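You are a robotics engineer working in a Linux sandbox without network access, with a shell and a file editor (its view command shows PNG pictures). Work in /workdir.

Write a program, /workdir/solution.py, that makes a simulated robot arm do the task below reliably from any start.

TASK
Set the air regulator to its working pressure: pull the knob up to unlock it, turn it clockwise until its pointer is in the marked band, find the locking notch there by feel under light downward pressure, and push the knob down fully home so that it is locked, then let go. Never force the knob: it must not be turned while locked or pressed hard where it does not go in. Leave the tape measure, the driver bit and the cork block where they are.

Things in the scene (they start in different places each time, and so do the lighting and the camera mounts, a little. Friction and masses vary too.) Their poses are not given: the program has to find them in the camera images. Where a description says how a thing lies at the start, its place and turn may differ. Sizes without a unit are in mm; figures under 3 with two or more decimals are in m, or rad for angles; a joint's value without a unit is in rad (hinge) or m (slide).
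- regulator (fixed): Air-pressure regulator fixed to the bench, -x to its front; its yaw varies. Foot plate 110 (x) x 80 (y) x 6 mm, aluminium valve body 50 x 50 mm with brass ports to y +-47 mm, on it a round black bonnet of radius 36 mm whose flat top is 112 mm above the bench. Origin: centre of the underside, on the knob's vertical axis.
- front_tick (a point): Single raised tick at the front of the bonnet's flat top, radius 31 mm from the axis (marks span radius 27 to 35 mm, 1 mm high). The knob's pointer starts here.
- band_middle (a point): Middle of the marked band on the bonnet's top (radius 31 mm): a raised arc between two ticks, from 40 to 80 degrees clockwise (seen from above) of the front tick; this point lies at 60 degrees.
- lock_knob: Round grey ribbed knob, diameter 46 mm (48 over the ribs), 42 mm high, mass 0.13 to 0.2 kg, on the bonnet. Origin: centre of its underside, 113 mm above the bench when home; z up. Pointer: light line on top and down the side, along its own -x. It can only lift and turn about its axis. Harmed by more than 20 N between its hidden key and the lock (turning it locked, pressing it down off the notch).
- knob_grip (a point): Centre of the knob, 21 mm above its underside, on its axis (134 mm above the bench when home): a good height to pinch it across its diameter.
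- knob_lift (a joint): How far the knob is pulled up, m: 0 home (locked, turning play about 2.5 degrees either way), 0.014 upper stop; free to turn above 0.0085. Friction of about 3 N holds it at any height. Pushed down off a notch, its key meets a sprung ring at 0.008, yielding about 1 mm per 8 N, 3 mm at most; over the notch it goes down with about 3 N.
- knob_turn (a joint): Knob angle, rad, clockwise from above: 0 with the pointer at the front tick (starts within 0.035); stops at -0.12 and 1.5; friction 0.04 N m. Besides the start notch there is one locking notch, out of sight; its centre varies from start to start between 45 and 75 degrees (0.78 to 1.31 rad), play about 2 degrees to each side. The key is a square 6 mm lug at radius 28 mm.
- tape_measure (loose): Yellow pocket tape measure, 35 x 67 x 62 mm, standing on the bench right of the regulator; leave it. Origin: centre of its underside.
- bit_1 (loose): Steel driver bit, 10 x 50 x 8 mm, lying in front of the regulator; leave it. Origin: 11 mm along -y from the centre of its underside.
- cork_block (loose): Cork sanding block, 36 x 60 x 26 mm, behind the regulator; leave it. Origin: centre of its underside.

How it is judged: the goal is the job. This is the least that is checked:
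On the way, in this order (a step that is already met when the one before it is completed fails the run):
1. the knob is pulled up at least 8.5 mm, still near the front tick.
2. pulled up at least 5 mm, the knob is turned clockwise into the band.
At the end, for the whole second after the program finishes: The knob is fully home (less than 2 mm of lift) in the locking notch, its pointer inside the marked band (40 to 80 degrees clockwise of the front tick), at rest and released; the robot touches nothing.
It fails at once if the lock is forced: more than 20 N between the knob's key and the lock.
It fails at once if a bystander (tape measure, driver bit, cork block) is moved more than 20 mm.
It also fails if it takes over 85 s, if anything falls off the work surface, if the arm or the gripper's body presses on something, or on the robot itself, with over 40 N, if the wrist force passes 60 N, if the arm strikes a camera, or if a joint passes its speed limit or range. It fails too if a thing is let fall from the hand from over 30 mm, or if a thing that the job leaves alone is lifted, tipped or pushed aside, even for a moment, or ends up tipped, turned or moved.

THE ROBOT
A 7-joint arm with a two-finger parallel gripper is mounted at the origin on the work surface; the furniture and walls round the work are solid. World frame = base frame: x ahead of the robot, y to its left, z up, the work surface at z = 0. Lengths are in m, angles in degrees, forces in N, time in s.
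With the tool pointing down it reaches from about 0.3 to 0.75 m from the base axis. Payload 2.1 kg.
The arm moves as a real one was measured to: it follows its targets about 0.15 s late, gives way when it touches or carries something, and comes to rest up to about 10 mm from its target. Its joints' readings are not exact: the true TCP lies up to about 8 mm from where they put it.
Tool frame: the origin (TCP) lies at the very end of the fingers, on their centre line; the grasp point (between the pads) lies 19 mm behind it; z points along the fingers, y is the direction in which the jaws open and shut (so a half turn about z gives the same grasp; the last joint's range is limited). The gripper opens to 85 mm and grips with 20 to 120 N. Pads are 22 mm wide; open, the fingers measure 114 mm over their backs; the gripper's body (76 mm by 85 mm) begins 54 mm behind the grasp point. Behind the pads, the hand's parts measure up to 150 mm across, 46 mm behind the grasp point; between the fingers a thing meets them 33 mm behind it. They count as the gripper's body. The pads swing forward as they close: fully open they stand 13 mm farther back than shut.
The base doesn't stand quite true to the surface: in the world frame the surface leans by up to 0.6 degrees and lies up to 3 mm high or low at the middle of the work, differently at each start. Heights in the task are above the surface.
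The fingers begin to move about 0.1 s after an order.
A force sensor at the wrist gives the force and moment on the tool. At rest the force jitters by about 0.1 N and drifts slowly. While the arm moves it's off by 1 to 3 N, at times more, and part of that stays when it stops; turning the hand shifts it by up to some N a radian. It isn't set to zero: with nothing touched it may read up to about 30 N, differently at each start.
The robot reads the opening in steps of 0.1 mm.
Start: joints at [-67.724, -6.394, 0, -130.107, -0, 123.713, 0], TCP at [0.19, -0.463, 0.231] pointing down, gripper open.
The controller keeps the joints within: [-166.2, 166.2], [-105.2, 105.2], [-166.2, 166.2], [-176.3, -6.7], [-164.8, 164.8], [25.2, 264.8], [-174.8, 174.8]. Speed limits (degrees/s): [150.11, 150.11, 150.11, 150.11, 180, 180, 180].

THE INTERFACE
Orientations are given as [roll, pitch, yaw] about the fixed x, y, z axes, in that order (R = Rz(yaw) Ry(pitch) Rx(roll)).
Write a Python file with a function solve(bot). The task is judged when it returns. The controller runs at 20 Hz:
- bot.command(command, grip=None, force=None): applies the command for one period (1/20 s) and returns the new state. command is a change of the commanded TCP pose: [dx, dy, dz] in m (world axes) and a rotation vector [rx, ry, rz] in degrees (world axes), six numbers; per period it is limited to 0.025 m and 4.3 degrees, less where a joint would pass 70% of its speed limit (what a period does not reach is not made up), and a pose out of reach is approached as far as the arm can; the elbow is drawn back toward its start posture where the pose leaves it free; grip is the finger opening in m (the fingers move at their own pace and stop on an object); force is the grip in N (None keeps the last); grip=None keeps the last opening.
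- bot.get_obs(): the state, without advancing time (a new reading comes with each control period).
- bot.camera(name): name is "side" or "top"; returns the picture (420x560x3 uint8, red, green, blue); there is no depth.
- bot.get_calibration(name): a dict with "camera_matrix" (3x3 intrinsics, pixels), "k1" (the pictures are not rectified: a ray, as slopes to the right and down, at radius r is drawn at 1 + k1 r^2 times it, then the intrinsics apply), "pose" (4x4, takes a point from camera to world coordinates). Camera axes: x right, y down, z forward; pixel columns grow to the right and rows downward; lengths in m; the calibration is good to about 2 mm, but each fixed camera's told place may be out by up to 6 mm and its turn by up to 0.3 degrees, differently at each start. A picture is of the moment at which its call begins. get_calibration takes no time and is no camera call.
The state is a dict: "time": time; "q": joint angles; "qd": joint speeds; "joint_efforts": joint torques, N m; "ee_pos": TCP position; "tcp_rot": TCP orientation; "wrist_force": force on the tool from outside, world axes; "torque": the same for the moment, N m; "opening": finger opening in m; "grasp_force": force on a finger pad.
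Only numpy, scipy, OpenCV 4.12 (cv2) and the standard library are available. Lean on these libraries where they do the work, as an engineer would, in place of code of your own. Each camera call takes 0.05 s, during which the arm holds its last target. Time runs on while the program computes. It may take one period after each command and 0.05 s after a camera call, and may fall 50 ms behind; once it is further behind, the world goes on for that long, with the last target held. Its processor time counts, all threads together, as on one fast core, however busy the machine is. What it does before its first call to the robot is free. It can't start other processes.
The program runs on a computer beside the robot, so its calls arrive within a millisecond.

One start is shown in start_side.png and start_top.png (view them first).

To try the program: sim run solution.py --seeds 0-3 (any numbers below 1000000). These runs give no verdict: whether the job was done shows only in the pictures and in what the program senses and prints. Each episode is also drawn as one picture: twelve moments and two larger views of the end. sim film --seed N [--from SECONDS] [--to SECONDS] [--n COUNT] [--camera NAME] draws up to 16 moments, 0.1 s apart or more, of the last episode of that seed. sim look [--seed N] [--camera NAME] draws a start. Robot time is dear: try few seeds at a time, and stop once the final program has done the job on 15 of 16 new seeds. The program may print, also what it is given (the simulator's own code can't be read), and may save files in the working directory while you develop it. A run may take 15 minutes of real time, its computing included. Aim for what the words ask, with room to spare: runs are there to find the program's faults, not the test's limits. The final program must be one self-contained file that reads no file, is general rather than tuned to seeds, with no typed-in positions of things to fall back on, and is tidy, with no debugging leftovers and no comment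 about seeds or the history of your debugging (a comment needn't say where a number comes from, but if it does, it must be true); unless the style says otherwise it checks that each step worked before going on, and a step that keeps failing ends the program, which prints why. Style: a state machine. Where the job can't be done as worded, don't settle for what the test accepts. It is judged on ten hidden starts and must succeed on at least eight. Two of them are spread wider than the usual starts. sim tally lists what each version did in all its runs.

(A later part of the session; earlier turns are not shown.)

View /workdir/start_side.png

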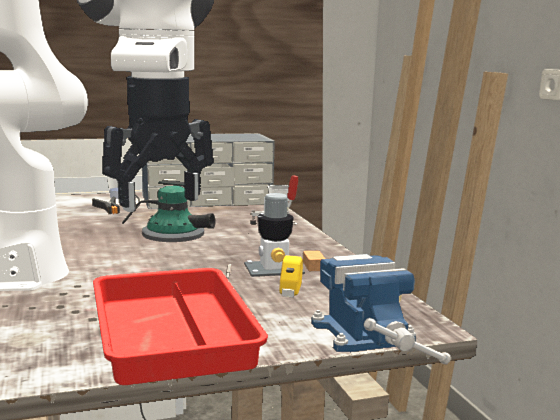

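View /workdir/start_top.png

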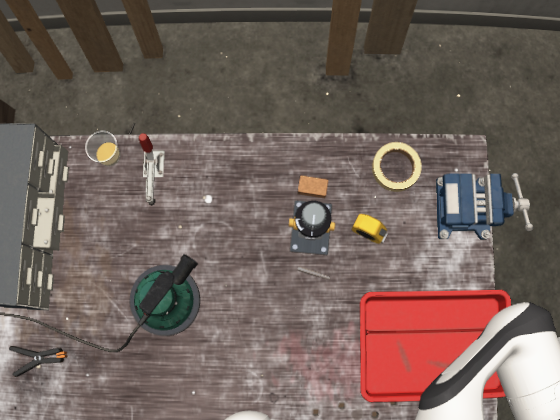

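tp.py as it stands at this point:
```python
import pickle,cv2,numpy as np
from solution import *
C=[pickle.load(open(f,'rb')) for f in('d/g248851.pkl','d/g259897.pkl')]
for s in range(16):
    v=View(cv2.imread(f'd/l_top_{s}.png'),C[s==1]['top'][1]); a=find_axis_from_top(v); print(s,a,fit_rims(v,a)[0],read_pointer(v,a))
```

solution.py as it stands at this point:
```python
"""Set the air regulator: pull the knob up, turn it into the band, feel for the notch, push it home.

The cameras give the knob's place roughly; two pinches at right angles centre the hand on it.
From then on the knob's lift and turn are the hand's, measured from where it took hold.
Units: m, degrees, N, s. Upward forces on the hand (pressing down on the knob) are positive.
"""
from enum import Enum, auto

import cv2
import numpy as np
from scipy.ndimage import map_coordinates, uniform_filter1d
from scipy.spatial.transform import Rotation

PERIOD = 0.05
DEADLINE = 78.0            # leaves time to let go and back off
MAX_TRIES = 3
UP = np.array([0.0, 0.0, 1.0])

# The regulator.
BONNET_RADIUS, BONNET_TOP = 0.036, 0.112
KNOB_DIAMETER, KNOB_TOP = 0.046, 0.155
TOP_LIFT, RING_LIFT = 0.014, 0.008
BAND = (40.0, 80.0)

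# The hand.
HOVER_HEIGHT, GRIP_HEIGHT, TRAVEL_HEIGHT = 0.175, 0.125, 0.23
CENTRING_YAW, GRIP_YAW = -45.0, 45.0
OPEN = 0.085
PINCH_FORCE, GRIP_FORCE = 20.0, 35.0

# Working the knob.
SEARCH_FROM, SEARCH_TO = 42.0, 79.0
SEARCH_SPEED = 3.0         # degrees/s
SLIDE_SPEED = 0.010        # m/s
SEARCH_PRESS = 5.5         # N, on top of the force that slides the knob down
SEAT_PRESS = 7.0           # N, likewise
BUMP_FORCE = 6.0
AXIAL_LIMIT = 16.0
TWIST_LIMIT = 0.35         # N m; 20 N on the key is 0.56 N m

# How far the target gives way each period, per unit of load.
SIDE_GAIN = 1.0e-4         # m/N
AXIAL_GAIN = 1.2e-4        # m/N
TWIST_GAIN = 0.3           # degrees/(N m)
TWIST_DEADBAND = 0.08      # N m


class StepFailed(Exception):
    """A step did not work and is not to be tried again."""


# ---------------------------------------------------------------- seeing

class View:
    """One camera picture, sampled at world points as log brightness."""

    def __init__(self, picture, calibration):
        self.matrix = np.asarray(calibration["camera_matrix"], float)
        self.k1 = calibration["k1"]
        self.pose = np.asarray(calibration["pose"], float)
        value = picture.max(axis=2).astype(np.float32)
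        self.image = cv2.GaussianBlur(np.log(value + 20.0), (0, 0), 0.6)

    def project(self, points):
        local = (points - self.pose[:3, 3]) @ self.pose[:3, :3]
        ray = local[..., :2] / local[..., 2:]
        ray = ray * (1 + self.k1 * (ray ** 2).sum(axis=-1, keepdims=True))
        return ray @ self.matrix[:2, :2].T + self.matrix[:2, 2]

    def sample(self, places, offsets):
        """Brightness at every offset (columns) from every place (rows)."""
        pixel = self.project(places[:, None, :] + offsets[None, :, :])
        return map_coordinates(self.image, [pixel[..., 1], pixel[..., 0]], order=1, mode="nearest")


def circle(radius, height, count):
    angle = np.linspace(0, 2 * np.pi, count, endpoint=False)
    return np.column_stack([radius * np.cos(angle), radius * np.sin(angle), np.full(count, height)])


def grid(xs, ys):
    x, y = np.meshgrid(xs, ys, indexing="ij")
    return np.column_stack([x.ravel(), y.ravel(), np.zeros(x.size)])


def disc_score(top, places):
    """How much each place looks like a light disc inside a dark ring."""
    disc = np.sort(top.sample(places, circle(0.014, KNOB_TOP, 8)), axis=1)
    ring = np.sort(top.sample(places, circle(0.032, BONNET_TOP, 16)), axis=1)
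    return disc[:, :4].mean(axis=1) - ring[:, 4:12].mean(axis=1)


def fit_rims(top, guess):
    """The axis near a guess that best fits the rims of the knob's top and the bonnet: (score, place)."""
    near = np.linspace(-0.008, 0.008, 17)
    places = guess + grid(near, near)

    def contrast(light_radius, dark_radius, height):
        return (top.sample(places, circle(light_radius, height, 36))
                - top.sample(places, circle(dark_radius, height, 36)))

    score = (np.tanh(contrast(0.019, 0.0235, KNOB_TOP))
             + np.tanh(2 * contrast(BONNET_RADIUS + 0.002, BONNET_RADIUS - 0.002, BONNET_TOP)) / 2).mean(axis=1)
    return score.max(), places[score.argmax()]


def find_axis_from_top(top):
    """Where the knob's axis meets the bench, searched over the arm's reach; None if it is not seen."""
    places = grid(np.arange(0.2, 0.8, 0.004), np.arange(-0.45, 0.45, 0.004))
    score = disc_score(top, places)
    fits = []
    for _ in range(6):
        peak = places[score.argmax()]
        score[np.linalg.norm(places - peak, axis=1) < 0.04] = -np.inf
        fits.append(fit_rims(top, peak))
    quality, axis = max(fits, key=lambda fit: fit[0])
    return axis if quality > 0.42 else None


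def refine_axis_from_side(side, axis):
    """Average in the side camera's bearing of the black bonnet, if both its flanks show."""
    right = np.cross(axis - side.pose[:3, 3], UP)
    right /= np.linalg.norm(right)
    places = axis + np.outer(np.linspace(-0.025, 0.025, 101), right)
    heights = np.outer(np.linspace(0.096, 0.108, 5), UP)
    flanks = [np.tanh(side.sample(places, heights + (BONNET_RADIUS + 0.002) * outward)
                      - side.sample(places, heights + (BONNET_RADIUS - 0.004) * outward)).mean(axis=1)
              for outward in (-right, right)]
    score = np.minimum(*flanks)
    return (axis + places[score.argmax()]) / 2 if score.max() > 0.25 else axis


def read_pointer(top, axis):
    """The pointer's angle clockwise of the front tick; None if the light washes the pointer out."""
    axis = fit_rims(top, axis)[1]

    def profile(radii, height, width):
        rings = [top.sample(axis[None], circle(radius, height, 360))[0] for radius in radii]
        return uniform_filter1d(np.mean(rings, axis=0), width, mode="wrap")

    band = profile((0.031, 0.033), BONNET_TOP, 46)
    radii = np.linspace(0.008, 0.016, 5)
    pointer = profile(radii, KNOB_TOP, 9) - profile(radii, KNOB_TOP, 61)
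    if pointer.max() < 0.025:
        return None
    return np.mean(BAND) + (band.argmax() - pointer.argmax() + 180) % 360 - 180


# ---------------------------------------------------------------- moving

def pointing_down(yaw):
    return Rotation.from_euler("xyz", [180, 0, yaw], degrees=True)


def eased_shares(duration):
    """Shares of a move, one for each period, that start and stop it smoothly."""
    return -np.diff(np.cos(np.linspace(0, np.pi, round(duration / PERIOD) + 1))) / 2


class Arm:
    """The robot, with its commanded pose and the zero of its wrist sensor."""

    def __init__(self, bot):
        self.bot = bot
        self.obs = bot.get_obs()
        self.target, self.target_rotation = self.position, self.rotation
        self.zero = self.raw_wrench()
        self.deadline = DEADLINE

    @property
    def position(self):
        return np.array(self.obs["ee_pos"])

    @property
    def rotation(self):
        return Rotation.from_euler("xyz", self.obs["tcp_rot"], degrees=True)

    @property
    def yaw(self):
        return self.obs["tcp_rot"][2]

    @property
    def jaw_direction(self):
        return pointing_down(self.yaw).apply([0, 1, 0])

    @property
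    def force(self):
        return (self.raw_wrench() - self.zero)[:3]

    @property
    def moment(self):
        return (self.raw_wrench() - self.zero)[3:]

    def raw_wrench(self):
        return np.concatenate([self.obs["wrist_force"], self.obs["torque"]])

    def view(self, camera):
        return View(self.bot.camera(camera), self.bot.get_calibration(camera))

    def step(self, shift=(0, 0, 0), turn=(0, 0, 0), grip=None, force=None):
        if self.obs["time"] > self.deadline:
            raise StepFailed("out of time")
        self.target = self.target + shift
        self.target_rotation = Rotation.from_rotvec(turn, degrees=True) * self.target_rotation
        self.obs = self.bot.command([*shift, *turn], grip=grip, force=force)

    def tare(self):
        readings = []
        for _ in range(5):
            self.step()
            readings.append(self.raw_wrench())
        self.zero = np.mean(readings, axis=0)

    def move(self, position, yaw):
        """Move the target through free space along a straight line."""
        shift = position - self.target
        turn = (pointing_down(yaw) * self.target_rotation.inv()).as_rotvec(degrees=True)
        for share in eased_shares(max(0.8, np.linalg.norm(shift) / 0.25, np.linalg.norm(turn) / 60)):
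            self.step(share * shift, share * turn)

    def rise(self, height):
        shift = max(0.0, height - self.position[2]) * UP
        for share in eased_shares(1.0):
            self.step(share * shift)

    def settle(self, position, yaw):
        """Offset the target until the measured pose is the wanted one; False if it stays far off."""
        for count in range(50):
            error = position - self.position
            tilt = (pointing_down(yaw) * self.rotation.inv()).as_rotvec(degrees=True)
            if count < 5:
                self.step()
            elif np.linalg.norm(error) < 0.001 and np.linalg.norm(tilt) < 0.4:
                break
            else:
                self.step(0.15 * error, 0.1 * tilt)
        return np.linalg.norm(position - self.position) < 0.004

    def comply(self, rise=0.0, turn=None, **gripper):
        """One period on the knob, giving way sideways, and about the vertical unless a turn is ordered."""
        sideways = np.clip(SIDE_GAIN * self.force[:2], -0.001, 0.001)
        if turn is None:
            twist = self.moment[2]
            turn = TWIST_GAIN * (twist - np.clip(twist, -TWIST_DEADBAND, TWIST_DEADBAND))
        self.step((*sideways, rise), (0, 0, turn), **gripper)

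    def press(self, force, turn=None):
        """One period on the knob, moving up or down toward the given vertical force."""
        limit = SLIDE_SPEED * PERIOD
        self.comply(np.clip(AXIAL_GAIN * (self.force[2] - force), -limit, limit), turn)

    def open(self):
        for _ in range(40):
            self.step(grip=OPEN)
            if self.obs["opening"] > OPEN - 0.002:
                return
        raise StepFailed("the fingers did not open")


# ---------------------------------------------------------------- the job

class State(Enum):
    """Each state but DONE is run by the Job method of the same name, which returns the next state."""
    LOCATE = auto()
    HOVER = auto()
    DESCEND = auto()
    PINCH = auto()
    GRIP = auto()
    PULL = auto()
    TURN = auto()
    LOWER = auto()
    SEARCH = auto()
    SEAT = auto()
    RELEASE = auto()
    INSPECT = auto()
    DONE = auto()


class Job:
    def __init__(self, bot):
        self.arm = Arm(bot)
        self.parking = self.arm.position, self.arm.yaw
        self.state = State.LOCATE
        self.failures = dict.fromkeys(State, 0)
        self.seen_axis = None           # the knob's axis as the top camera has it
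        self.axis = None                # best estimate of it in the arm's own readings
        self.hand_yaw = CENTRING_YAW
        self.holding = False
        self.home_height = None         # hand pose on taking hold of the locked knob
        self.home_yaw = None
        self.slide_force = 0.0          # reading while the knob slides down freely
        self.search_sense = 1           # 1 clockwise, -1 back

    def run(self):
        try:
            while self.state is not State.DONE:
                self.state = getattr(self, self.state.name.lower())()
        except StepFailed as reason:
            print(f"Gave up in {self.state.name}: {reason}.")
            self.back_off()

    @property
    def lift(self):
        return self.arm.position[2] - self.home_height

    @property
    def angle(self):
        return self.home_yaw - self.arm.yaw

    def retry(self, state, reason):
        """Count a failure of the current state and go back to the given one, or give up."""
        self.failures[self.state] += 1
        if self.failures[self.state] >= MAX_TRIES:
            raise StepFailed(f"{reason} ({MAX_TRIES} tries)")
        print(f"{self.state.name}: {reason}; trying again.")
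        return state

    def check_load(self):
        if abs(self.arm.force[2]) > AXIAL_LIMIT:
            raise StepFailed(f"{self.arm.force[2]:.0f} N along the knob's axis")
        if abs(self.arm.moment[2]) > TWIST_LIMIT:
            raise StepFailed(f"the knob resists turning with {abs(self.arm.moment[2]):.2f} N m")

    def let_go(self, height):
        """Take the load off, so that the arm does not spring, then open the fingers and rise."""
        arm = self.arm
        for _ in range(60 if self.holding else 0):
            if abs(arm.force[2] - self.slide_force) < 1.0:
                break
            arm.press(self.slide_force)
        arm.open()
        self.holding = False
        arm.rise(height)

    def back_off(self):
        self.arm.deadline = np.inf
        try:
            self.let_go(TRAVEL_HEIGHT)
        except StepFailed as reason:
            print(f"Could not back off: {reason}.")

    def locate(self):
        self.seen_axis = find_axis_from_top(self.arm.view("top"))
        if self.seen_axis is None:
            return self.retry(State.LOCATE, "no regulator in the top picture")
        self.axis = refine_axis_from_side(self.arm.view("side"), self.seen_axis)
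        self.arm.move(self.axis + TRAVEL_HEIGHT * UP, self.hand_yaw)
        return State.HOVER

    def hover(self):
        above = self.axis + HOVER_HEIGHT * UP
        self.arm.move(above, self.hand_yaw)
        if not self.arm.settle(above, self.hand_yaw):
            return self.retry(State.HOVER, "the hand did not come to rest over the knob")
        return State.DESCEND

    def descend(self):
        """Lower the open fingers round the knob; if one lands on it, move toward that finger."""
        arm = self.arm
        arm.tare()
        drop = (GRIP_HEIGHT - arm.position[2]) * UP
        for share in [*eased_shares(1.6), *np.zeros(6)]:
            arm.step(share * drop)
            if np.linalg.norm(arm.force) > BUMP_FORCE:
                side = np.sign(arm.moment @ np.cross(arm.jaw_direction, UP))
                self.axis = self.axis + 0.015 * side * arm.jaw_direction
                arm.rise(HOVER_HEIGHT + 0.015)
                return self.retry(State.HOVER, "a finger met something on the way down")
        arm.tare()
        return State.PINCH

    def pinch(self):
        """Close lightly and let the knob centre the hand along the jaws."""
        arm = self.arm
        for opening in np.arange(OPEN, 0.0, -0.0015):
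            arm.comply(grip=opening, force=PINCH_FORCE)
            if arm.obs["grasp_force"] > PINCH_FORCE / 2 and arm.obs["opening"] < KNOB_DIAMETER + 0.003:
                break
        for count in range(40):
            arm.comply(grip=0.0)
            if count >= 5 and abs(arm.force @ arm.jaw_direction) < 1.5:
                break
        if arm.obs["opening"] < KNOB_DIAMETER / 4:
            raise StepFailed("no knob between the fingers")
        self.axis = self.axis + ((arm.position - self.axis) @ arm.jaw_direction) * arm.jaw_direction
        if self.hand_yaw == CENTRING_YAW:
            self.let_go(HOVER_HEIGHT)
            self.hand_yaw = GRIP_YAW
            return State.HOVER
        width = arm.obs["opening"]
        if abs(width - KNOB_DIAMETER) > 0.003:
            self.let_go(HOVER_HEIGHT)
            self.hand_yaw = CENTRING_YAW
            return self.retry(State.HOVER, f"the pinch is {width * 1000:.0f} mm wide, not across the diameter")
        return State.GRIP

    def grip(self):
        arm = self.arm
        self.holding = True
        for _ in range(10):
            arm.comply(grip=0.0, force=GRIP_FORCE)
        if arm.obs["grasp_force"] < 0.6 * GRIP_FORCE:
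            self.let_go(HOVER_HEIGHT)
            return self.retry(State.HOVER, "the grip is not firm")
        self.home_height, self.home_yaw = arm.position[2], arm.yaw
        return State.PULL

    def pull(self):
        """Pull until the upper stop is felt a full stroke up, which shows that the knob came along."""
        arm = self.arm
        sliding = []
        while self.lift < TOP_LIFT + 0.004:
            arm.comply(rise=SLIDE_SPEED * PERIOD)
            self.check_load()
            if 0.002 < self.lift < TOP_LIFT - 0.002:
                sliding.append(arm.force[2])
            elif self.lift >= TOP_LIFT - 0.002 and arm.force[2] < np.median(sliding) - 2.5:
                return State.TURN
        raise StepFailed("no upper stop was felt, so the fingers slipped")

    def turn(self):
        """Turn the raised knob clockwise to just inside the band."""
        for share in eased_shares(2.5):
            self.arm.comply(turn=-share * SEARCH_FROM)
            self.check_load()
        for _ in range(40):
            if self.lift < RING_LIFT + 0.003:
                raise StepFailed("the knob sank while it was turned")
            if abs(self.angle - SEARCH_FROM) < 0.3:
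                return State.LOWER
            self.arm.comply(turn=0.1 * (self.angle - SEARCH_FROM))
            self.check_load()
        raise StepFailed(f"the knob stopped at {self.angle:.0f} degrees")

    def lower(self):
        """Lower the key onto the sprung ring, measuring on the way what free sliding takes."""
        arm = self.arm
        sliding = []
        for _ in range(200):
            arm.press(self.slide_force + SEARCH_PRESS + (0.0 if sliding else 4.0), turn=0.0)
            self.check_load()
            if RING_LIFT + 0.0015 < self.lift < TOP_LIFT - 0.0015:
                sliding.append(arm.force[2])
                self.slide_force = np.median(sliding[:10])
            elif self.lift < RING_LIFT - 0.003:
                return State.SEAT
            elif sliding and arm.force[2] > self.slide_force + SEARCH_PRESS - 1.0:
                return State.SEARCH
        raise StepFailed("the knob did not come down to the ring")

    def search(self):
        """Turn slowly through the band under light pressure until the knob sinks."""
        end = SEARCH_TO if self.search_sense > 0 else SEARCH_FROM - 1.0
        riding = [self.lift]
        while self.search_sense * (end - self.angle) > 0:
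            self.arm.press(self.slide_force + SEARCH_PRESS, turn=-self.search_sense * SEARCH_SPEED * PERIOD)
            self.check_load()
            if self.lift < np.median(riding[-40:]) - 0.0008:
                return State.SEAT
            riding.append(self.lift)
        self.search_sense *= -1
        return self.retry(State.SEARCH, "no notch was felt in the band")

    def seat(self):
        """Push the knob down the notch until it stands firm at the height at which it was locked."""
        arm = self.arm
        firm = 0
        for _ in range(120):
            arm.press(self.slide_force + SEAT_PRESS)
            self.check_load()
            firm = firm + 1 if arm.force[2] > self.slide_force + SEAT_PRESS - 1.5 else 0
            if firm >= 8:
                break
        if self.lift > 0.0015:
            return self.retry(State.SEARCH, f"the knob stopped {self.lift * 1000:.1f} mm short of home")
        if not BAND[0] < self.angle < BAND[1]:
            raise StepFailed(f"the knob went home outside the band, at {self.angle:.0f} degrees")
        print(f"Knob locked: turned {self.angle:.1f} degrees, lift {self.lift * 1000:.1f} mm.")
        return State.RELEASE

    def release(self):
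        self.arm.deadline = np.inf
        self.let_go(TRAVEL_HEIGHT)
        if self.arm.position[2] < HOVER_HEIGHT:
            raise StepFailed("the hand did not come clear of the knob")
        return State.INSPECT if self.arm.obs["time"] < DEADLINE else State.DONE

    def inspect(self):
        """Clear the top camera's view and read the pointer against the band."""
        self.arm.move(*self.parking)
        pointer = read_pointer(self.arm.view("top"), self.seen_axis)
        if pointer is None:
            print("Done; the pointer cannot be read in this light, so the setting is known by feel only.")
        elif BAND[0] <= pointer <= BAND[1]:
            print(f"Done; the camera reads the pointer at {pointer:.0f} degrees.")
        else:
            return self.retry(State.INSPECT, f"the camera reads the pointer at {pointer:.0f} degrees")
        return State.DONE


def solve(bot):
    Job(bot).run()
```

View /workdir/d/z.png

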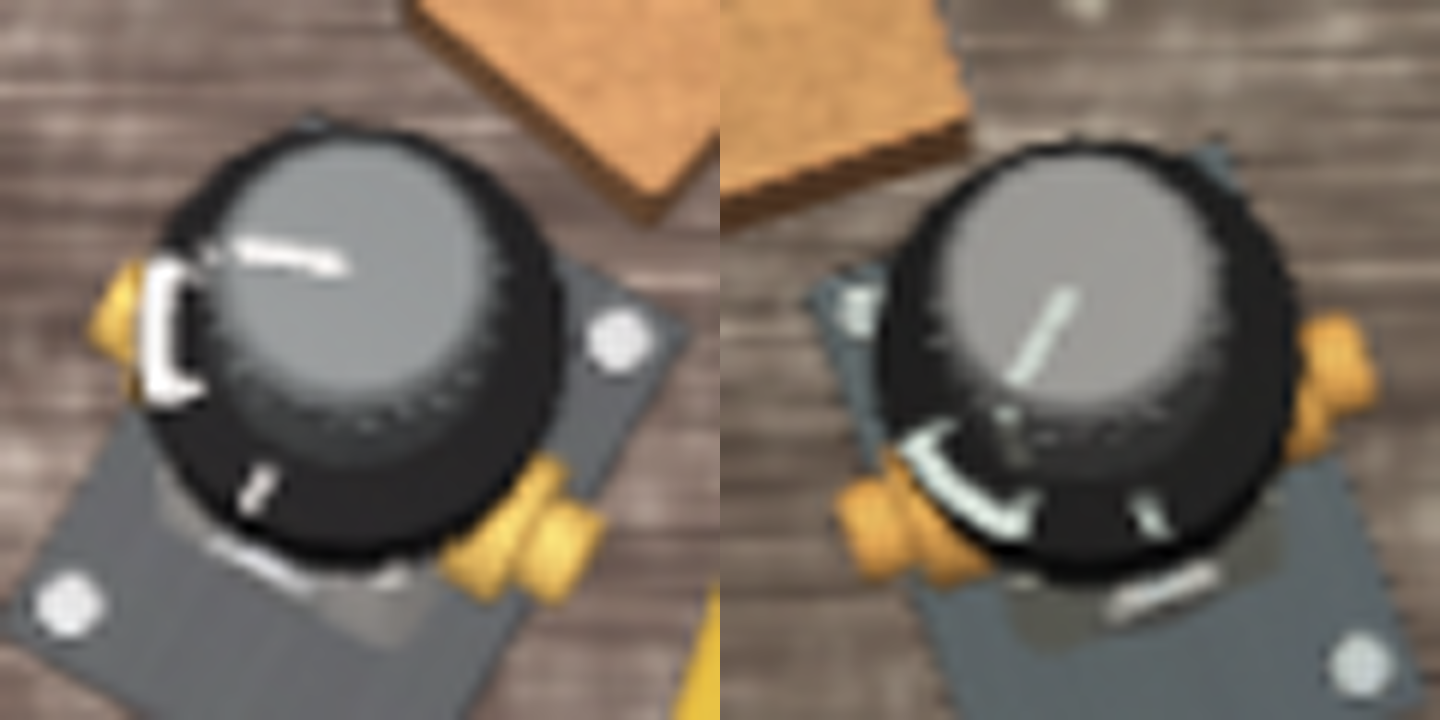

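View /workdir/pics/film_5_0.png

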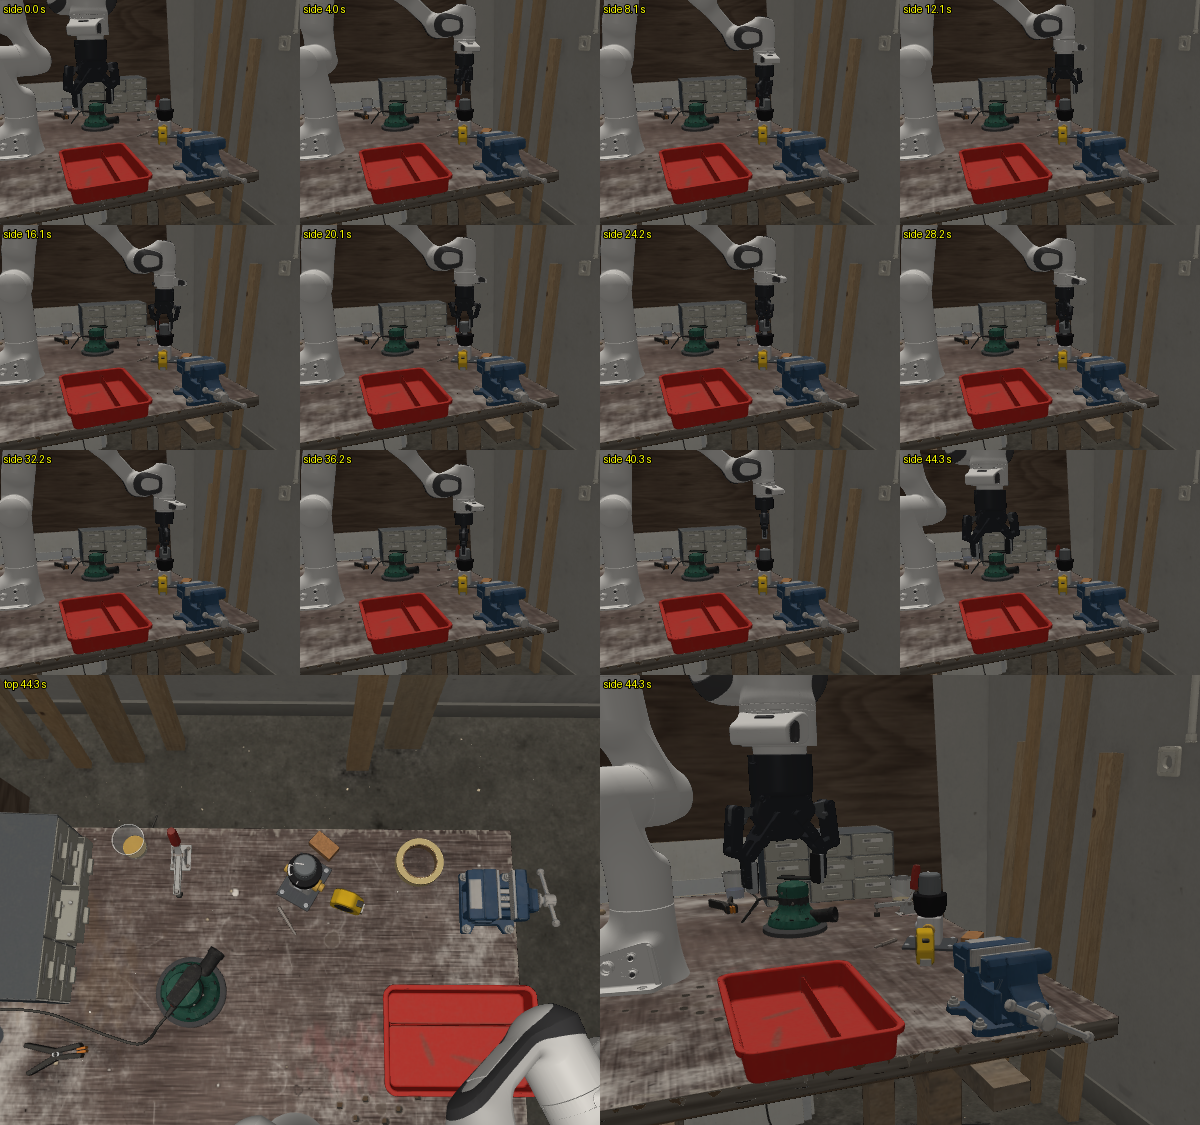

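```bash
cd /workdir; cat > ed.py <<'E'
s=open('solution.py').read()
def rep(a,b):
    global s
    assert s.count(a)==1,a
    s=s.replace(a,b)
def between(a,b,new):
    global s
    i=s.index(a); j=s.index(b,i); s=s[:i]+new+s[j:]
between('def read_pointer','# ---------------------------------------------------------------- moving','''def read_pointer(top, axis):
    """The pointer's angle clockwise of the front tick; None if the light washes the pointer out."""
    marks = np.mean([top.sample(axis[None], circle(radius, BONNET_TOP, 360))[0]
                     for radius in (0.030, 0.032)], axis=0)
    band = uniform_filter1d(marks, 46, mode="wrap").argmax()
    near_tick = (band + int(np.mean(BAND)) + np.arange(-12, 13)) % 360
    tick = near_tick[marks[near_tick].argmax()]

    along = circle(1.0, 0.0, 360)
    across = np.cross(UP, along)
    lines = np.array([np.mean([top.sample(axis[None], KNOB_TOP * UP + radius * along + offset * across)[0]
                               for radius in np.linspace(0.004, 0.017, 10)], axis=0)
                      for offset in np.linspace(-0.0045, 0.0045, 19)])
    ridge = (lines[6:-6] - (lines[:-12] + lines[12:]) / 2).max(axis=0)
    return (tick - ridge.argmax() + 180) % 360 - 180 if ridge.max() > 0.04 else None


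''')
between('    def settle(','    def comply(','''    def steer(self, error, yaw, shift=0.0):
        """One period in free space, offsetting the target against a position error and any tilt."""
        tilt = (pointing_down(yaw) * self.rotation.inv()).as_rotvec(degrees=True)
        self.step(shift + 0.15 * error, 0.1 * tilt)

''')
between('    def hover(','    def pinch(','''    def hover(self):
        arm = self.arm
        above = self.axis + HOVER_HEIGHT * UP
        arm.move(above, self.hand_yaw)
        for _ in range(5):
            arm.step()
        for count in range(50):
            arm.steer(above - arm.position, self.hand_yaw)
            if count >= 8 and np.linalg.norm(above - arm.position) < 0.002:
                return State.DESCEND
        return self.retry(State.HOVER, "the hand did not come to rest over the knob")

    def descend(self):
        """Lower the open fingers round the knob; if one lands on it, move toward that finger."""
        arm = self.arm
        arm.tare()
        goal = self.axis + GRIP_HEIGHT * UP
        drop = (goal - arm.position) * UP
        for share in [*eased_shares(2.0), *np.zeros(12)]:
            error = goal - arm.position
            if share > 0:
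                error[2] = 0.0
            arm.steer(error, self.hand_yaw, share * drop)
            if np.linalg.norm(arm.force) > BUMP_FORCE:
                side = np.sign(arm.moment @ np.cross(arm.jaw_direction, UP))
                self.axis = self.axis + 0.015 * side * arm.jaw_direction
                arm.rise(HOVER_HEIGHT + 0.015)
                return self.retry(State.HOVER, "a finger met something on the way down")
        if np.linalg.norm(goal - arm.position) > 0.004:
            return self.retry(State.DESCEND, "the hand did not come to rest round the knob")
        arm.tare()
        return State.PINCH

''')
rep('''        arm = self.arm
        sliding = []
        for _ in range(200):''','''        arm = self.arm
        arm.tare(TWIST)
        sliding = []
        for _ in range(200):''')
rep('''    def tare(self):
''','''    def tare(self, components=slice(None)):
''')
rep("self.zero = np.mean(readings, axis=0)","self.zero[components] = np.mean(readings, axis=0)[components]")
rep('''UP = np.array([0.0, 0.0, 1.0])
''','''UP = np.array([0.0, 0.0, 1.0])
TWIST = 5                  # index in a wrench of the moment about the vertical
''')
rep('''under light pressure until the knob sinks."""
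''','''under light pressure until the knob sinks.

        The turn pauses whenever the pressure falls away, so the key is not driven into the notch's wall.
        """
        arm = self.arm
''')
rep('''            self.arm.press(self.slide_force + SEARCH_PRESS, turn=-self.search_sense * SEARCH_SPEED * PERIOD)
''','''            speed = SEARCH_SPEED if arm.force[2] > self.slide_force + SEARCH_PRESS / 2 else 0.0
            arm.press(self.slide_force + SEARCH_PRESS, turn=-self.search_sense * speed * PERIOD)
''')
rep('''            return self.retry(State.SEARCH, f"the knob stopped {self.lift * 1000:.1f} mm short of home")''','''            in_notch = self.lift < RING_LIFT - 0.002
            return self.retry(State.SEAT if in_notch else State.SEARCH,
                              f"the knob stopped {self.lift * 1000:.1f} mm short of home")''')
open('solution.py','w').write(s)
E
python3 ed.py; python3 tp.py; cat solution.py wrap.py > dev.py; sim run dev.py --seeds 12-15
```

```text
0 [ 0.56  -0.019  0.   ] 0.8069713 -1
1 [0.565 0.044 0.   ] 0.91489273 -2
2 [ 0.554 -0.07   0.   ] 0.9753362 6
3 [0.483 0.02  0.   ] 0.78618866 3
4 [0.456 0.023 0.   ] 0.88440204 2
5 [0.546 0.021 0.   ] 0.9197264 None
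6 [0.525 0.049 0.   ] 0.77553326 0
7 [0.476 0.032 0.   ] 0.7323525 -3
8 [ 0.464 -0.005  0.   ] 0.8867128 2
9 [0.495 0.018 0.   ] 0.8442088 None
10 [0.503 0.059 0.   ] 0.815991 0
11 [ 0.454 -0.025  0.   ] 0.89934075 2
12 [0.577 0.033 0.   ] 0.74334234 -1
13 [0.488 0.134 0.   ] 0.792584 -2
14 [0.522 0.077 0.   ] 0.8358268 1
15 [0.518 0.092 0.   ] 0.61144114 None
seed 12: ran (43.1 s, 0.15 s of it while the program computed)
  peaks (forces smoothed over 0.04 s; joint_speed as a share of its limit): {'wrist_N': 12.52, 'joint_speed': 0.48}
  printed:
    Knob locked: turned 56.7 degrees, lift -0.1 mm.
    INSPECT: the camera reads the pointer at -22 degrees; trying again.
    INSPECT: the camera reads the pointer at -22 degrees; trying again.
    Gave up in INSPECT: the camera reads the pointer at -22 degrees (3 tries).
    d/log220819 top [0.564 0.019 0.   ] felt [0.5699 0.0151 0.    ]
    LOCATE   t 2.7 xy 556.1 19.4 z 225.8..234.8 end 229.7 Fxy 2.5 Fz -2.1..1.0 Mz -0.09..0.01 open 85.4
    HOVER    t 4.2 xy 561.1 20.4 z 174.0..229.3 end 174.2 Fxy 0.8 Fz -0.7..0.6 Mz -0.09..-0.05 open 85.4
    DESCEND  t 7.3 xy 562.3 18.7 z 124.4..174.2 end 124.4 Fxy 0.7 Fz -0.5..0.7 Mz -0.07..0.02 open 85.4
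    PINCH    t 10.5 xy 570.9 18.6 z 123.5..168.1 end 168.1 Fxy 2.3 Fz -1.0..5.4 Mz -0.03..0.05 open 45.8
    HOVER    t 12.8 xy 565.0 20.1 z 169.5..174.1 end 174.1 Fxy 1.2 Fz -1.1..0.7 Mz -0.55..-0.02 open 85.0
    DESCEND  t 15.9 xy 563.8 21.3 z 124.1..174.5 end 124.1 Fxy 0.8 Fz -0.4..0.6 Mz -0.54..0.01 open 85.0
    PINCH    t 17.8 xy 570.5 15.7 z 124.1..126.5 end 126.4 Fxy 4.6 Fz -0.0..6.0 Mz -0.06..0.00 open 45.6
    GRIP     t 18.2 xy 570.6 15.6 z 126.5..126.6 end 126.5 Fxy 2.3 Fz 5.9..7.6 Mz -0.06..-0.05 open 45.2
    PULL     t 21.4 xy 570.5 15.6 z 126.5..141.1 end 141.1 Fxy 2.3 Fz -7.3..6.5 Mz -0.08..-0.04 open 45.2
    TURN     t 24.6 xy 571.0 15.2 z 141.1..141.4 end 141.4 Fxy 2.7 Fz -12.8..-8.6 Mz -0.06..0.28 open 45.2
    LOWER    t 28.1 xy 570.5 15.1 z 133.5..141.3 end 133.5 Fxy 2.8 Fz -11.6..6.4 Mz -0.01..0.28 open 45.2
    SEARCH   t 33.0 xy 570.5 15.0 z 131.3..133.5 end 131.3 Fxy 1.2 Fz 2.8..7.5 Mz 0.00..0.19 open 45.2
    SEAT     t 33.9 xy 570.7 14.9 z 126.5..130.0 end 126.5 Fxy 3.2 Fz 2.9..8.8 Mz 0.00..0.06 open 45.2
    RELEASE  t 36.5 xy 571.2 15.8 z 124.5..226.4 end 226.4 Fxy 2.4 Fz -1.8..9.0 Mz 0.04..0.07 open 45.2
    INSPECT  t 41.8 xy 186.7 -459.4 z 227.1..235.0 end 231.8 Fxy 2.4 Fz -2.1..1.1 Mz 0.04..0.36 open 85.0
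    slide 1.7760564753575638
seed 13: ran (41.69 s, 0.14 s of it while the program computed)
  peaks (forces smoothed over 0.04 s; joint_speed as a share of its limit): {'wrist_N': 13.75, 'joint_speed': 0.48}
  printed:
    Knob locked: turned 61.0 degrees, lift -0.0 mm.
    Done; the camera reads the pointer at 56 degrees.
    d/log257840 top [0.471 0.131 0.   ] felt [0.4675 0.1274 0.    ]
    LOCATE   t 2.8 xy 457.8 126.8 z 225.3..234.7 end 230.8 Fxy 2.2 Fz -1.6..1.6 Mz -0.16..0.02 open 85.4
    HOVER    t 4.4 xy 467.3 131.6 z 174.8..230.4 end 176.8 Fxy 1.0 Fz -1.0..1.4 Mz -0.17..-0.15 open 85.4
    DESCEND  t 7.5 xy 468.1 131.8 z 124.7..176.5 end 124.7 Fxy 0.6 Fz -0.5..0.7 Mz -0.16..0.01 open 85.4
    PINCH    t 11.1 xy 471.4 129.9 z 121.3..170.1 end 170.1 Fxy 5.4 Fz -0.7..5.7 Mz -0.04..0.01 open 45.5
    HOVER    t 13.3 xy 466.3 128.7 z 171.7..174.6 end 174.6 Fxy 1.5 Fz -1.0..0.2 Mz -0.16..0.00 open 85.0
    DESCEND  t 16.4 xy 465.5 130.0 z 124.4..175.3 end 124.4 Fxy 1.4 Fz -0.4..0.6 Mz -0.04..0.02 open 85.0
    PINCH    t 18.2 xy 468.5 128.4 z 124.4..125.3 end 125.3 Fxy 3.1 Fz -0.1..5.8 Mz -0.04..0.01 open 45.5
    GRIP     t 18.7 xy 468.5 128.3 z 125.3..125.4 end 125.3 Fxy 3.3 Fz 6.5..7.6 Mz -0.05..-0.03 open 45.1
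    PULL     t 21.7 xy 468.5 128.2 z 125.3..139.9 end 139.9 Fxy 2.5 Fz -10.1..7.5 Mz -0.06..-0.03 open 45.1
    TURN     t 24.8 xy 469.2 127.5 z 139.9..140.1 end 140.0 Fxy 3.8 Fz -13.6..-8.8 Mz -0.10..0.04 open 45.1
    LOWER    t 28.1 xy 468.8 127.4 z 132.4..140.1 end 132.4 Fxy 2.2 Fz -11.7..5.9 Mz -0.10..0.02 open 45.1
    SEARCH   t 34.3 xy 468.7 127.1 z 130.3..132.4 end 130.3 Fxy 2.5 Fz 2.1..7.1 Mz -0.10..0.12 open 45.1
    SEAT     t 35.0 xy 468.7 127.2 z 125.3..129.2 end 125.3 Fxy 2.2 Fz 2.9..8.3 Mz -0.10..-0.06 open 45.1
    RELEASE  t 37.7 xy 470.1 129.1 z 124.0..226.1 end 226.1 Fxy 1.9 Fz -1.4..8.3 Mz -0.08..-0.00 open 45.1
    INSPECT  t 40.3 xy 187.1 -453.1 z 227.1..236.4 end 231.8 Fxy 2.6 Fz -2.0..1.7 Mz -0.02..0.30 open 85.0
    slide 1.3792760087499403
seed 14: ran (39.98 s, 0.12 s of it while the program computed)
  peaks (forces smoothed over 0.04 s; joint_speed as a share of its limit): {'wrist_N': 13.4, 'joint_speed': 0.48}
  printed:
    Knob locked: turned 52.1 degrees, lift -0.1 mm.
    Done; the camera reads the pointer at 50 degrees.
    d/log218337 top [0.522 0.071 0.   ] felt [0.5294 0.0641 0.    ]
    LOCATE   t 2.7 xy 513.4 68.5 z 225.5..234.6 end 230.3 Fxy 2.2 Fz -1.4..1.0 Mz -0.04..0.01 open 85.4
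    HOVER    t 4.2 xy 521.1 71.1 z 174.5..229.9 end 175.2 Fxy 0.9 Fz -0.8..1.2 Mz -0.05..-0.03 open 85.4
    DESCEND  t 7.3 xy 522.4 70.4 z 124.8..175.4 end 124.8 Fxy 0.7 Fz -0.2..0.5 Mz -0.05..0.01 open 85.4
    PINCH    t 11.2 xy 527.2 69.9 z 121.6..169.7 end 169.7 Fxy 3.1 Fz -0.9..6.5 Mz -0.05..0.02 open 45.1
    HOVER    t 13.4 xy 522.6 70.0 z 171.2..175.3 end 175.3 Fxy 1.2 Fz -0.9..0.6 Mz -0.09..0.00 open 85.0
    DESCEND  t 16.5 xy 522.4 71.3 z 124.6..176.0 end 124.6 Fxy 0.8 Fz -0.2..0.6 Mz -0.07..0.01 open 85.0
    PINCH    t 18.5 xy 530.7 65.3 z 124.6..127.4 end 127.3 Fxy 4.4 Fz -0.0..7.1 Mz -0.06..0.01 open 45.1
    GRIP     t 19.0 xy 530.7 65.2 z 127.4..127.4 end 127.4 Fxy 2.4 Fz 6.5..7.7 Mz -0.05..-0.04 open 44.7
    PULL     t 22.2 xy 530.7 65.0 z 127.4..141.9 end 141.9 Fxy 1.9 Fz -9.1..7.3 Mz -0.06..-0.03 open 44.7
    TURN     t 25.3 xy 531.3 64.1 z 142.0..142.2 end 142.1 Fxy 3.5 Fz -13.5..-8.6 Mz -0.06..0.04 open 44.7
    LOWER    t 28.8 xy 531.0 64.0 z 134.1..142.1 end 134.1 Fxy 3.0 Fz -11.7..6.0 Mz -0.02..0.04 open 44.7
    SEARCH   t 32.0 xy 531.0 63.8 z 132.9..134.1 end 132.9 Fxy 1.0 Fz 3.0..7.1 Mz -0.08..0.11 open 44.7
    SEAT     t 33.2 xy 531.1 63.8 z 127.3..131.8 end 127.3 Fxy 2.3 Fz 2.3..8.3 Mz -0.13..-0.07 open 44.7
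    RELEASE  t 36.1 xy 533.8 64.5 z 127.0..225.5 end 225.5 Fxy 1.8 Fz -1.3..8.3 Mz -0.08..-0.02 open 44.7
    INSPECT  t 38.6 xy 188.6 -455.5 z 226.3..235.0 end 231.3 Fxy 2.1 Fz -1.3..1.6 Mz -0.04..0.08 open 85.0
    slide 1.2809144881170869
seed 15: ran (40.45 s, 0.15 s of it while the program computed)
  peaks (forces smoothed over 0.04 s; joint_speed as a share of its limit): {'wrist_N': 13.22, 'joint_speed': 0.48}
  printed:
    Knob locked: turned 57.1 degrees, lift -0.1 mm.
    Done; the pointer cannot be read in this light, so the setting is known by feel only.
    d/log226271 top [0.499 0.086 0.   ] felt [0.5041 0.0839 0.    ]
    LOCATE   t 2.8 xy 490.3 82.2 z 225.5..234.4 end 230.5 Fxy 1.9 Fz -1.2..1.2 Mz -0.01..0.02 open 85.4
    HOVER    t 4.2 xy 498.9 85.5 z 174.7..230.1 end 175.9 Fxy 1.2 Fz -1.0..1.1 Mz 0.00..0.02 open 85.4
    DESCEND  t 7.3 xy 500.3 85.3 z 124.8..176.4 end 124.8 Fxy 0.9 Fz -0.7..0.5 Mz -0.01..0.02 open 85.4
    PINCH    t 10.6 xy 508.3 85.9 z 123.8..167.9 end 167.9 Fxy 2.3 Fz -0.8..4.9 Mz -0.05..0.01 open 45.1
    HOVER    t 12.8 xy 502.6 86.5 z 169.3..173.9 end 173.9 Fxy 1.7 Fz -0.8..0.7 Mz -0.00..0.12 open 85.0
    DESCEND  t 15.9 xy 501.4 87.0 z 123.9..174.3 end 123.9 Fxy 1.0 Fz -0.4..0.8 Mz -0.01..0.13 open 85.0
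    PINCH    t 17.8 xy 504.8 84.6 z 123.9..124.9 end 124.9 Fxy 3.2 Fz -0.1..6.3 Mz -0.00..0.04 open 45.1
    GRIP     t 18.2 xy 504.8 84.5 z 124.9..124.9 end 124.9 Fxy 3.0 Fz 5.3..6.5 Mz -0.01..0.03 open 44.7
    PULL     t 21.2 xy 504.7 84.3 z 124.8..139.4 end 139.4 Fxy 2.6 Fz -8.5..6.7 Mz -0.04..0.00 open 44.7
    TURN     t 24.3 xy 505.2 83.9 z 139.4..139.6 end 139.6 Fxy 3.6 Fz -12.7..-9.0 Mz -0.04..0.05 open 44.7
    LOWER    t 27.6 xy 504.8 83.9 z 132.0..139.6 end 132.0 Fxy 2.6 Fz -11.3..6.0 Mz -0.02..0.02 open 44.7
    SEARCH   t 32.5 xy 504.8 83.8 z 130.2..131.9 end 130.2 Fxy 1.5 Fz 1.7..7.2 Mz -0.13..0.10 open 44.7
    SEAT     t 33.8 xy 504.9 83.9 z 124.8..129.1 end 124.8 Fxy 1.9 Fz 3.3..9.0 Mz -0.14..-0.09 open 44.7
    RELEASE  t 36.5 xy 509.1 85.3 z 124.8..225.4 end 225.4 Fxy 1.5 Fz -1.6..8.4 Mz -0.10..-0.05 open 44.7
    INSPECT  t 39.0 xy 187.9 -454.1 z 226.3..235.4 end 231.6 Fxy 2.7 Fz -0.8..2.1 Mz -0.12..-0.05 open 85.0
    slide 1.490122291482344
seed 12 drawn, picture: /workdir/pics/film_9_12.png
seed 13 drawn, picture: /workdir/pics/film_9_13.png
seed 14 drawn, picture: /workdir/pics/film_9_14.png
seed 15 drawn, picture: /workdir/pics/film_9_15.png
4 run
```

```bash
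cd /workdir; cat > crop.py <<'E'
import sys,pickle,cv2,numpy as np
from solution import *
c=pickle.load(open('d/g248851.pkl','rb'))['top'][1]; o=[]
for f in sys.argv[1:]:
    im=cv2.imread(f); v=View(im,c); a=find_axis_from_top(v); u,w=v.project(a+[0,0,.112]).astype(int); print(f,read_pointer(v,a))
    o.append(cv2.resize(im[w-28:w+28,u-28:u+28],(420,420),interpolation=cv2.INTER_CUBIC))
cv2.imwrite('d/z.png',np.hstack(o))
E
python3 crop.py d/log220819.png d/log257840.png d/log218337.png d/log226271.png
```

View /workdir/d/z.png

```text
d/log220819.png -19
d/log257840.png 58
d/log218337.png 53
d/log226271.png None
```

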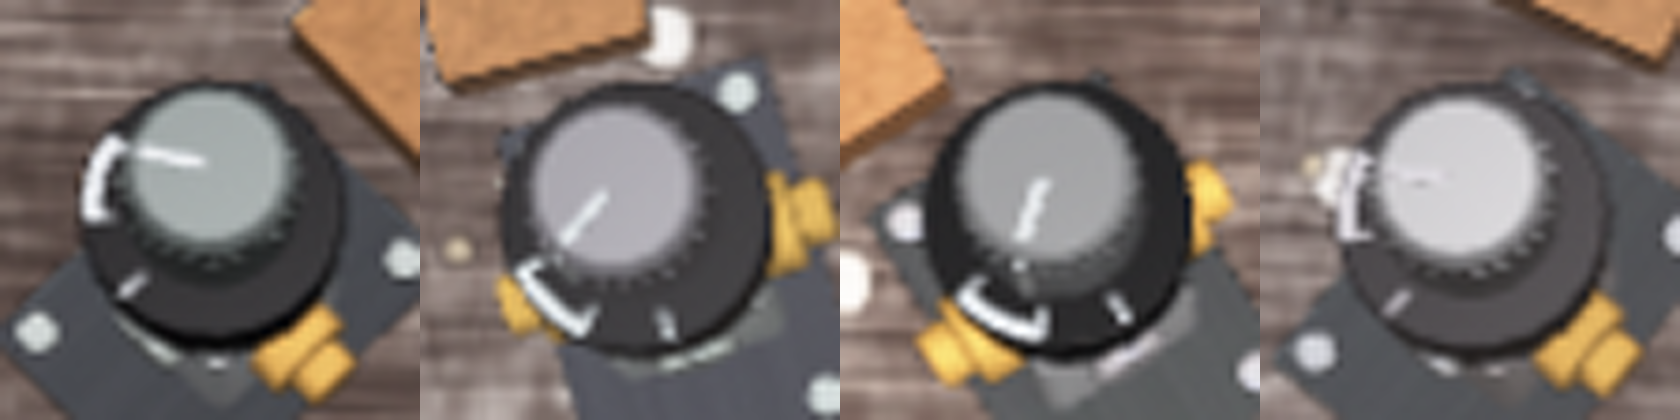

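```bash
cd /workdir; head -8 ed.py > edh.py; cat edh.py - > ed2.py <<'E'
rep('''    band = uniform_filter1d(''','''    sight = top.pose[:3, 3] - axis - BONNET_TOP * UP
    at_knob_top = circle(0.030, 0.0, 360) + sight * (KNOB_TOP - BONNET_TOP) / sight[2]
    behind_knob = np.linalg.norm(at_knob_top[:, :2], axis=1) < KNOB_DIAMETER / 2 + 0.001
    marks[behind_knob] = np.median(marks)
    band = uniform_filter1d(''')
rep('''TWIST = 5                  # index in a wrench of the moment about the vertical
''','')
rep('''        self.zero = self.raw_wrench()
''','''        self.zero, self.zero_yaw = None, None
        self.zero_slope = np.zeros(6)   # shift of the zero per degree of yaw
''')
rep("(self.raw_wrench() - self.zero)[:3]","self.wrench()[:3]")
rep("(self.raw_wrench() - self.zero)[3:]","self.wrench()[3:]")
rep('''    def view(self''','''    def wrench(self):
        return self.raw_wrench() - self.zero - self.zero_slope * (self.yaw - self.zero_yaw)

    def view(self''')
between('    def tare(','    def move(','''    def tare(self):
        """Zero the sensor with the hand free; two zeros a wide turn apart give the shift with yaw."""
        readings = []
        for _ in range(5):
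            self.step()
            readings.append(self.raw_wrench())
        zero = np.mean(readings, axis=0)
        if self.zero is not None and abs(self.yaw - self.zero_yaw) > 45:
            self.zero_slope = (zero - self.zero) / (self.yaw - self.zero_yaw)
        self.zero, self.zero_yaw = zero, self.yaw

''')
rep("        arm.tare(TWIST)\n","")
rep('''        self.slide_force = 0.0 ''','''        self.pull_force = 0.0           # reading while the knob slides up freely
        self.slide_force = 0.0 ''')
rep('''                sliding.append(arm.force[2])
            elif self.lift >= TOP_LIFT - 0.002 and arm.force[2] < np.median(sliding) - 2.5:''','''                sliding.append(arm.force[2])
                self.pull_force = np.median(sliding)
            elif self.lift >= TOP_LIFT - 0.002 and arm.force[2] < self.pull_force - 2.5:''')
rep("self.arm.comply(turn=-share * SEARCH_FROM)","self.arm.press(self.pull_force, turn=-share * SEARCH_FROM)")
rep("self.arm.comply(turn=0.1 * (self.angle - SEARCH_FROM))","self.arm.press(self.pull_force, turn=0.1 * (self.angle - SEARCH_FROM))")
rep("0.175, 0.125, 0.23","0.175, 0.127, 0.23")
open('solution.py','w').write(s)
E
python3 ed2.py; python3 crop.py d/log*.png; python3 tp.py | awk '{printf $NF" "}'; cat solution.py wrap.py > dev.py; sim run dev.py --seeds 12
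# fault injection: big vision error along the first jaw direction; first sweep passes the notch
cat solution.py wrap.py - > fault.py <<'E'
_r=refine_axis_from_side
refine_axis_from_side=lambda s,a:_r(s,a)+np.array([.024,.012,0])
SEARCH_FROM0=SEARCH_FROM
_t=Job.turn
def turn(self):
    global SEARCH_FROM
    SEARCH_FROM=77.5
    r=_t(self); SEARCH_FROM=SEARCH_FROM0; return r
Job.turn=turn
E
sim run fault.py --seeds 9
```

```text
d/log218337.png 53
d/log220819.png 55
d/log226271.png None
d/log248851.png 71
d/log257840.png 58
d/log259897.png 48
-1 -2 6 3 2 None 0 -3 2 None 0 2 -1 -2 1 None seed 12: stopped at 0.35 s: the program stopped with an error, or used up its computing time (0.35 s, 0.15 s of it while the program computed)
  peaks (forces smoothed over 0.04 s; joint_speed as a share of its limit): {'wrist_N': 0.06, 'joint_speed': 0.0}
  printed:
    Traceback (most recent call last):
      File "/workdir/dev.py", line 536, in solve
        try: j.run()
             ~~~~~^^
      File "/workdir/dev.py", line 303, in run
        self.state = getattr(self, self.state.name.lower())()
                     ~~~~~~~~~~~~~~~~~~~~~~~~~~~~~~~~~~~~~~^^
      File "/workdir/dev.py", line 353, in locate
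        self.arm.move(self.axis + TRAVEL_HEIGHT * UP, self.hand_yaw)
        ~~~~~~~~~~~~~^^^^^^^^^^^^^^^^^^^^^^^^^^^^^^^^^^^^^^^^^^^^^^^
      File "/workdir/dev.py", line 232, in move
        self.step(share * shift, share * turn)
        ~~~~~~~~~^^^^^^^^^^^^^^^^^^^^^^^^^^^^^
      File "/workdir/dev.py", line 534, in step
        L.append((j.state.name,np.r_[o['time'],a.target*1e3,a.target_rotation.as_euler('xyz',degrees=True)[2],o['ee_pos']*1e3,o['tcp_rot'][0]%360-180,o['tcp_rot'][1:],a.force,a.moment,o['opening']*1e3,o['grasp_force']]))
                                                                                                                                                                       ^^^^^^^
      File "/workdir/dev.py", line 194, in force
        return self.wrench()[:3]
               ~~~~~~~~~~~^^
      File "/workdir/dev.py", line 204, in wrench
        return self.raw_wrench() - self.zero - self.zero_slope * (self.yaw - self.zero_yaw)
               ~~~~~~~~~~~~~~~~~~^~~~~~~~~~~
    TypeError: unsupported operand type(s) for -: 'float' and 'NoneType'
    d/log220819 top [0.564 0.019 0.   ] felt [0.5621 0.0197 0.    ]
    slide 0.0
1 run
seed 9: stopped at 0.34 s: the program stopped with an error, or used up its computing time (0.34 s, 0.14 s of it while the program computed)
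  peaks (forces smoothed over 0.04 s; joint_speed as a share of its limit): {'wrist_N': 0.04, 'joint_speed': 0.0}
  printed:
    Traceback (most recent call last):
      File "/workdir/fault.py", line 536, in solve
        try: j.run()
             ~~~~~^^
      File "/workdir/fault.py", line 303, in run
        self.state = getattr(self, self.state.name.lower())()
                     ~~~~~~~~~~~~~~~~~~~~~~~~~~~~~~~~~~~~~~^^
      File "/workdir/fault.py", line 353, in locate
        self.arm.move(self.axis + TRAVEL_HEIGHT * UP, self.hand_yaw)
        ~~~~~~~~~~~~~^^^^^^^^^^^^^^^^^^^^^^^^^^^^^^^^^^^^^^^^^^^^^^^
      File "/workdir/fault.py", line 232, in move
        self.step(share * shift, share * turn)
        ~~~~~~~~~^^^^^^^^^^^^^^^^^^^^^^^^^^^^^
      File "/workdir/fault.py", line 534, in step
        L.append((j.state.name,np.r_[o['time'],a.target*1e3,a.target_rotation.as_euler('xyz',degrees=True)[2],o['ee_pos']*1e3,o['tcp_rot'][0]%360-180,o['tcp_rot'][1:],a.force,a.moment,o['opening']*1e3,o['grasp_force']]))
                                                                                                                                                                       ^^^^^^^
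      File "/workdir/fault.py", line 194, in force
        return self.wrench()[:3]
               ~~~~~~~~~~~^^
      File "/workdir/fault.py", line 204, in wrench
        return self.raw_wrench() - self.zero - self.zero_slope * (self.yaw - self.zero_yaw)
               ~~~~~~~~~~~~~~~~~~^~~~~~~~~~~
    TypeError: unsupported operand type(s) for -: 'float' and 'NoneType'
    d/log230006 top [0.484 0.022 0.   ] felt [0.5025 0.0357 0.    ]
    slide 0.0
1 run
```

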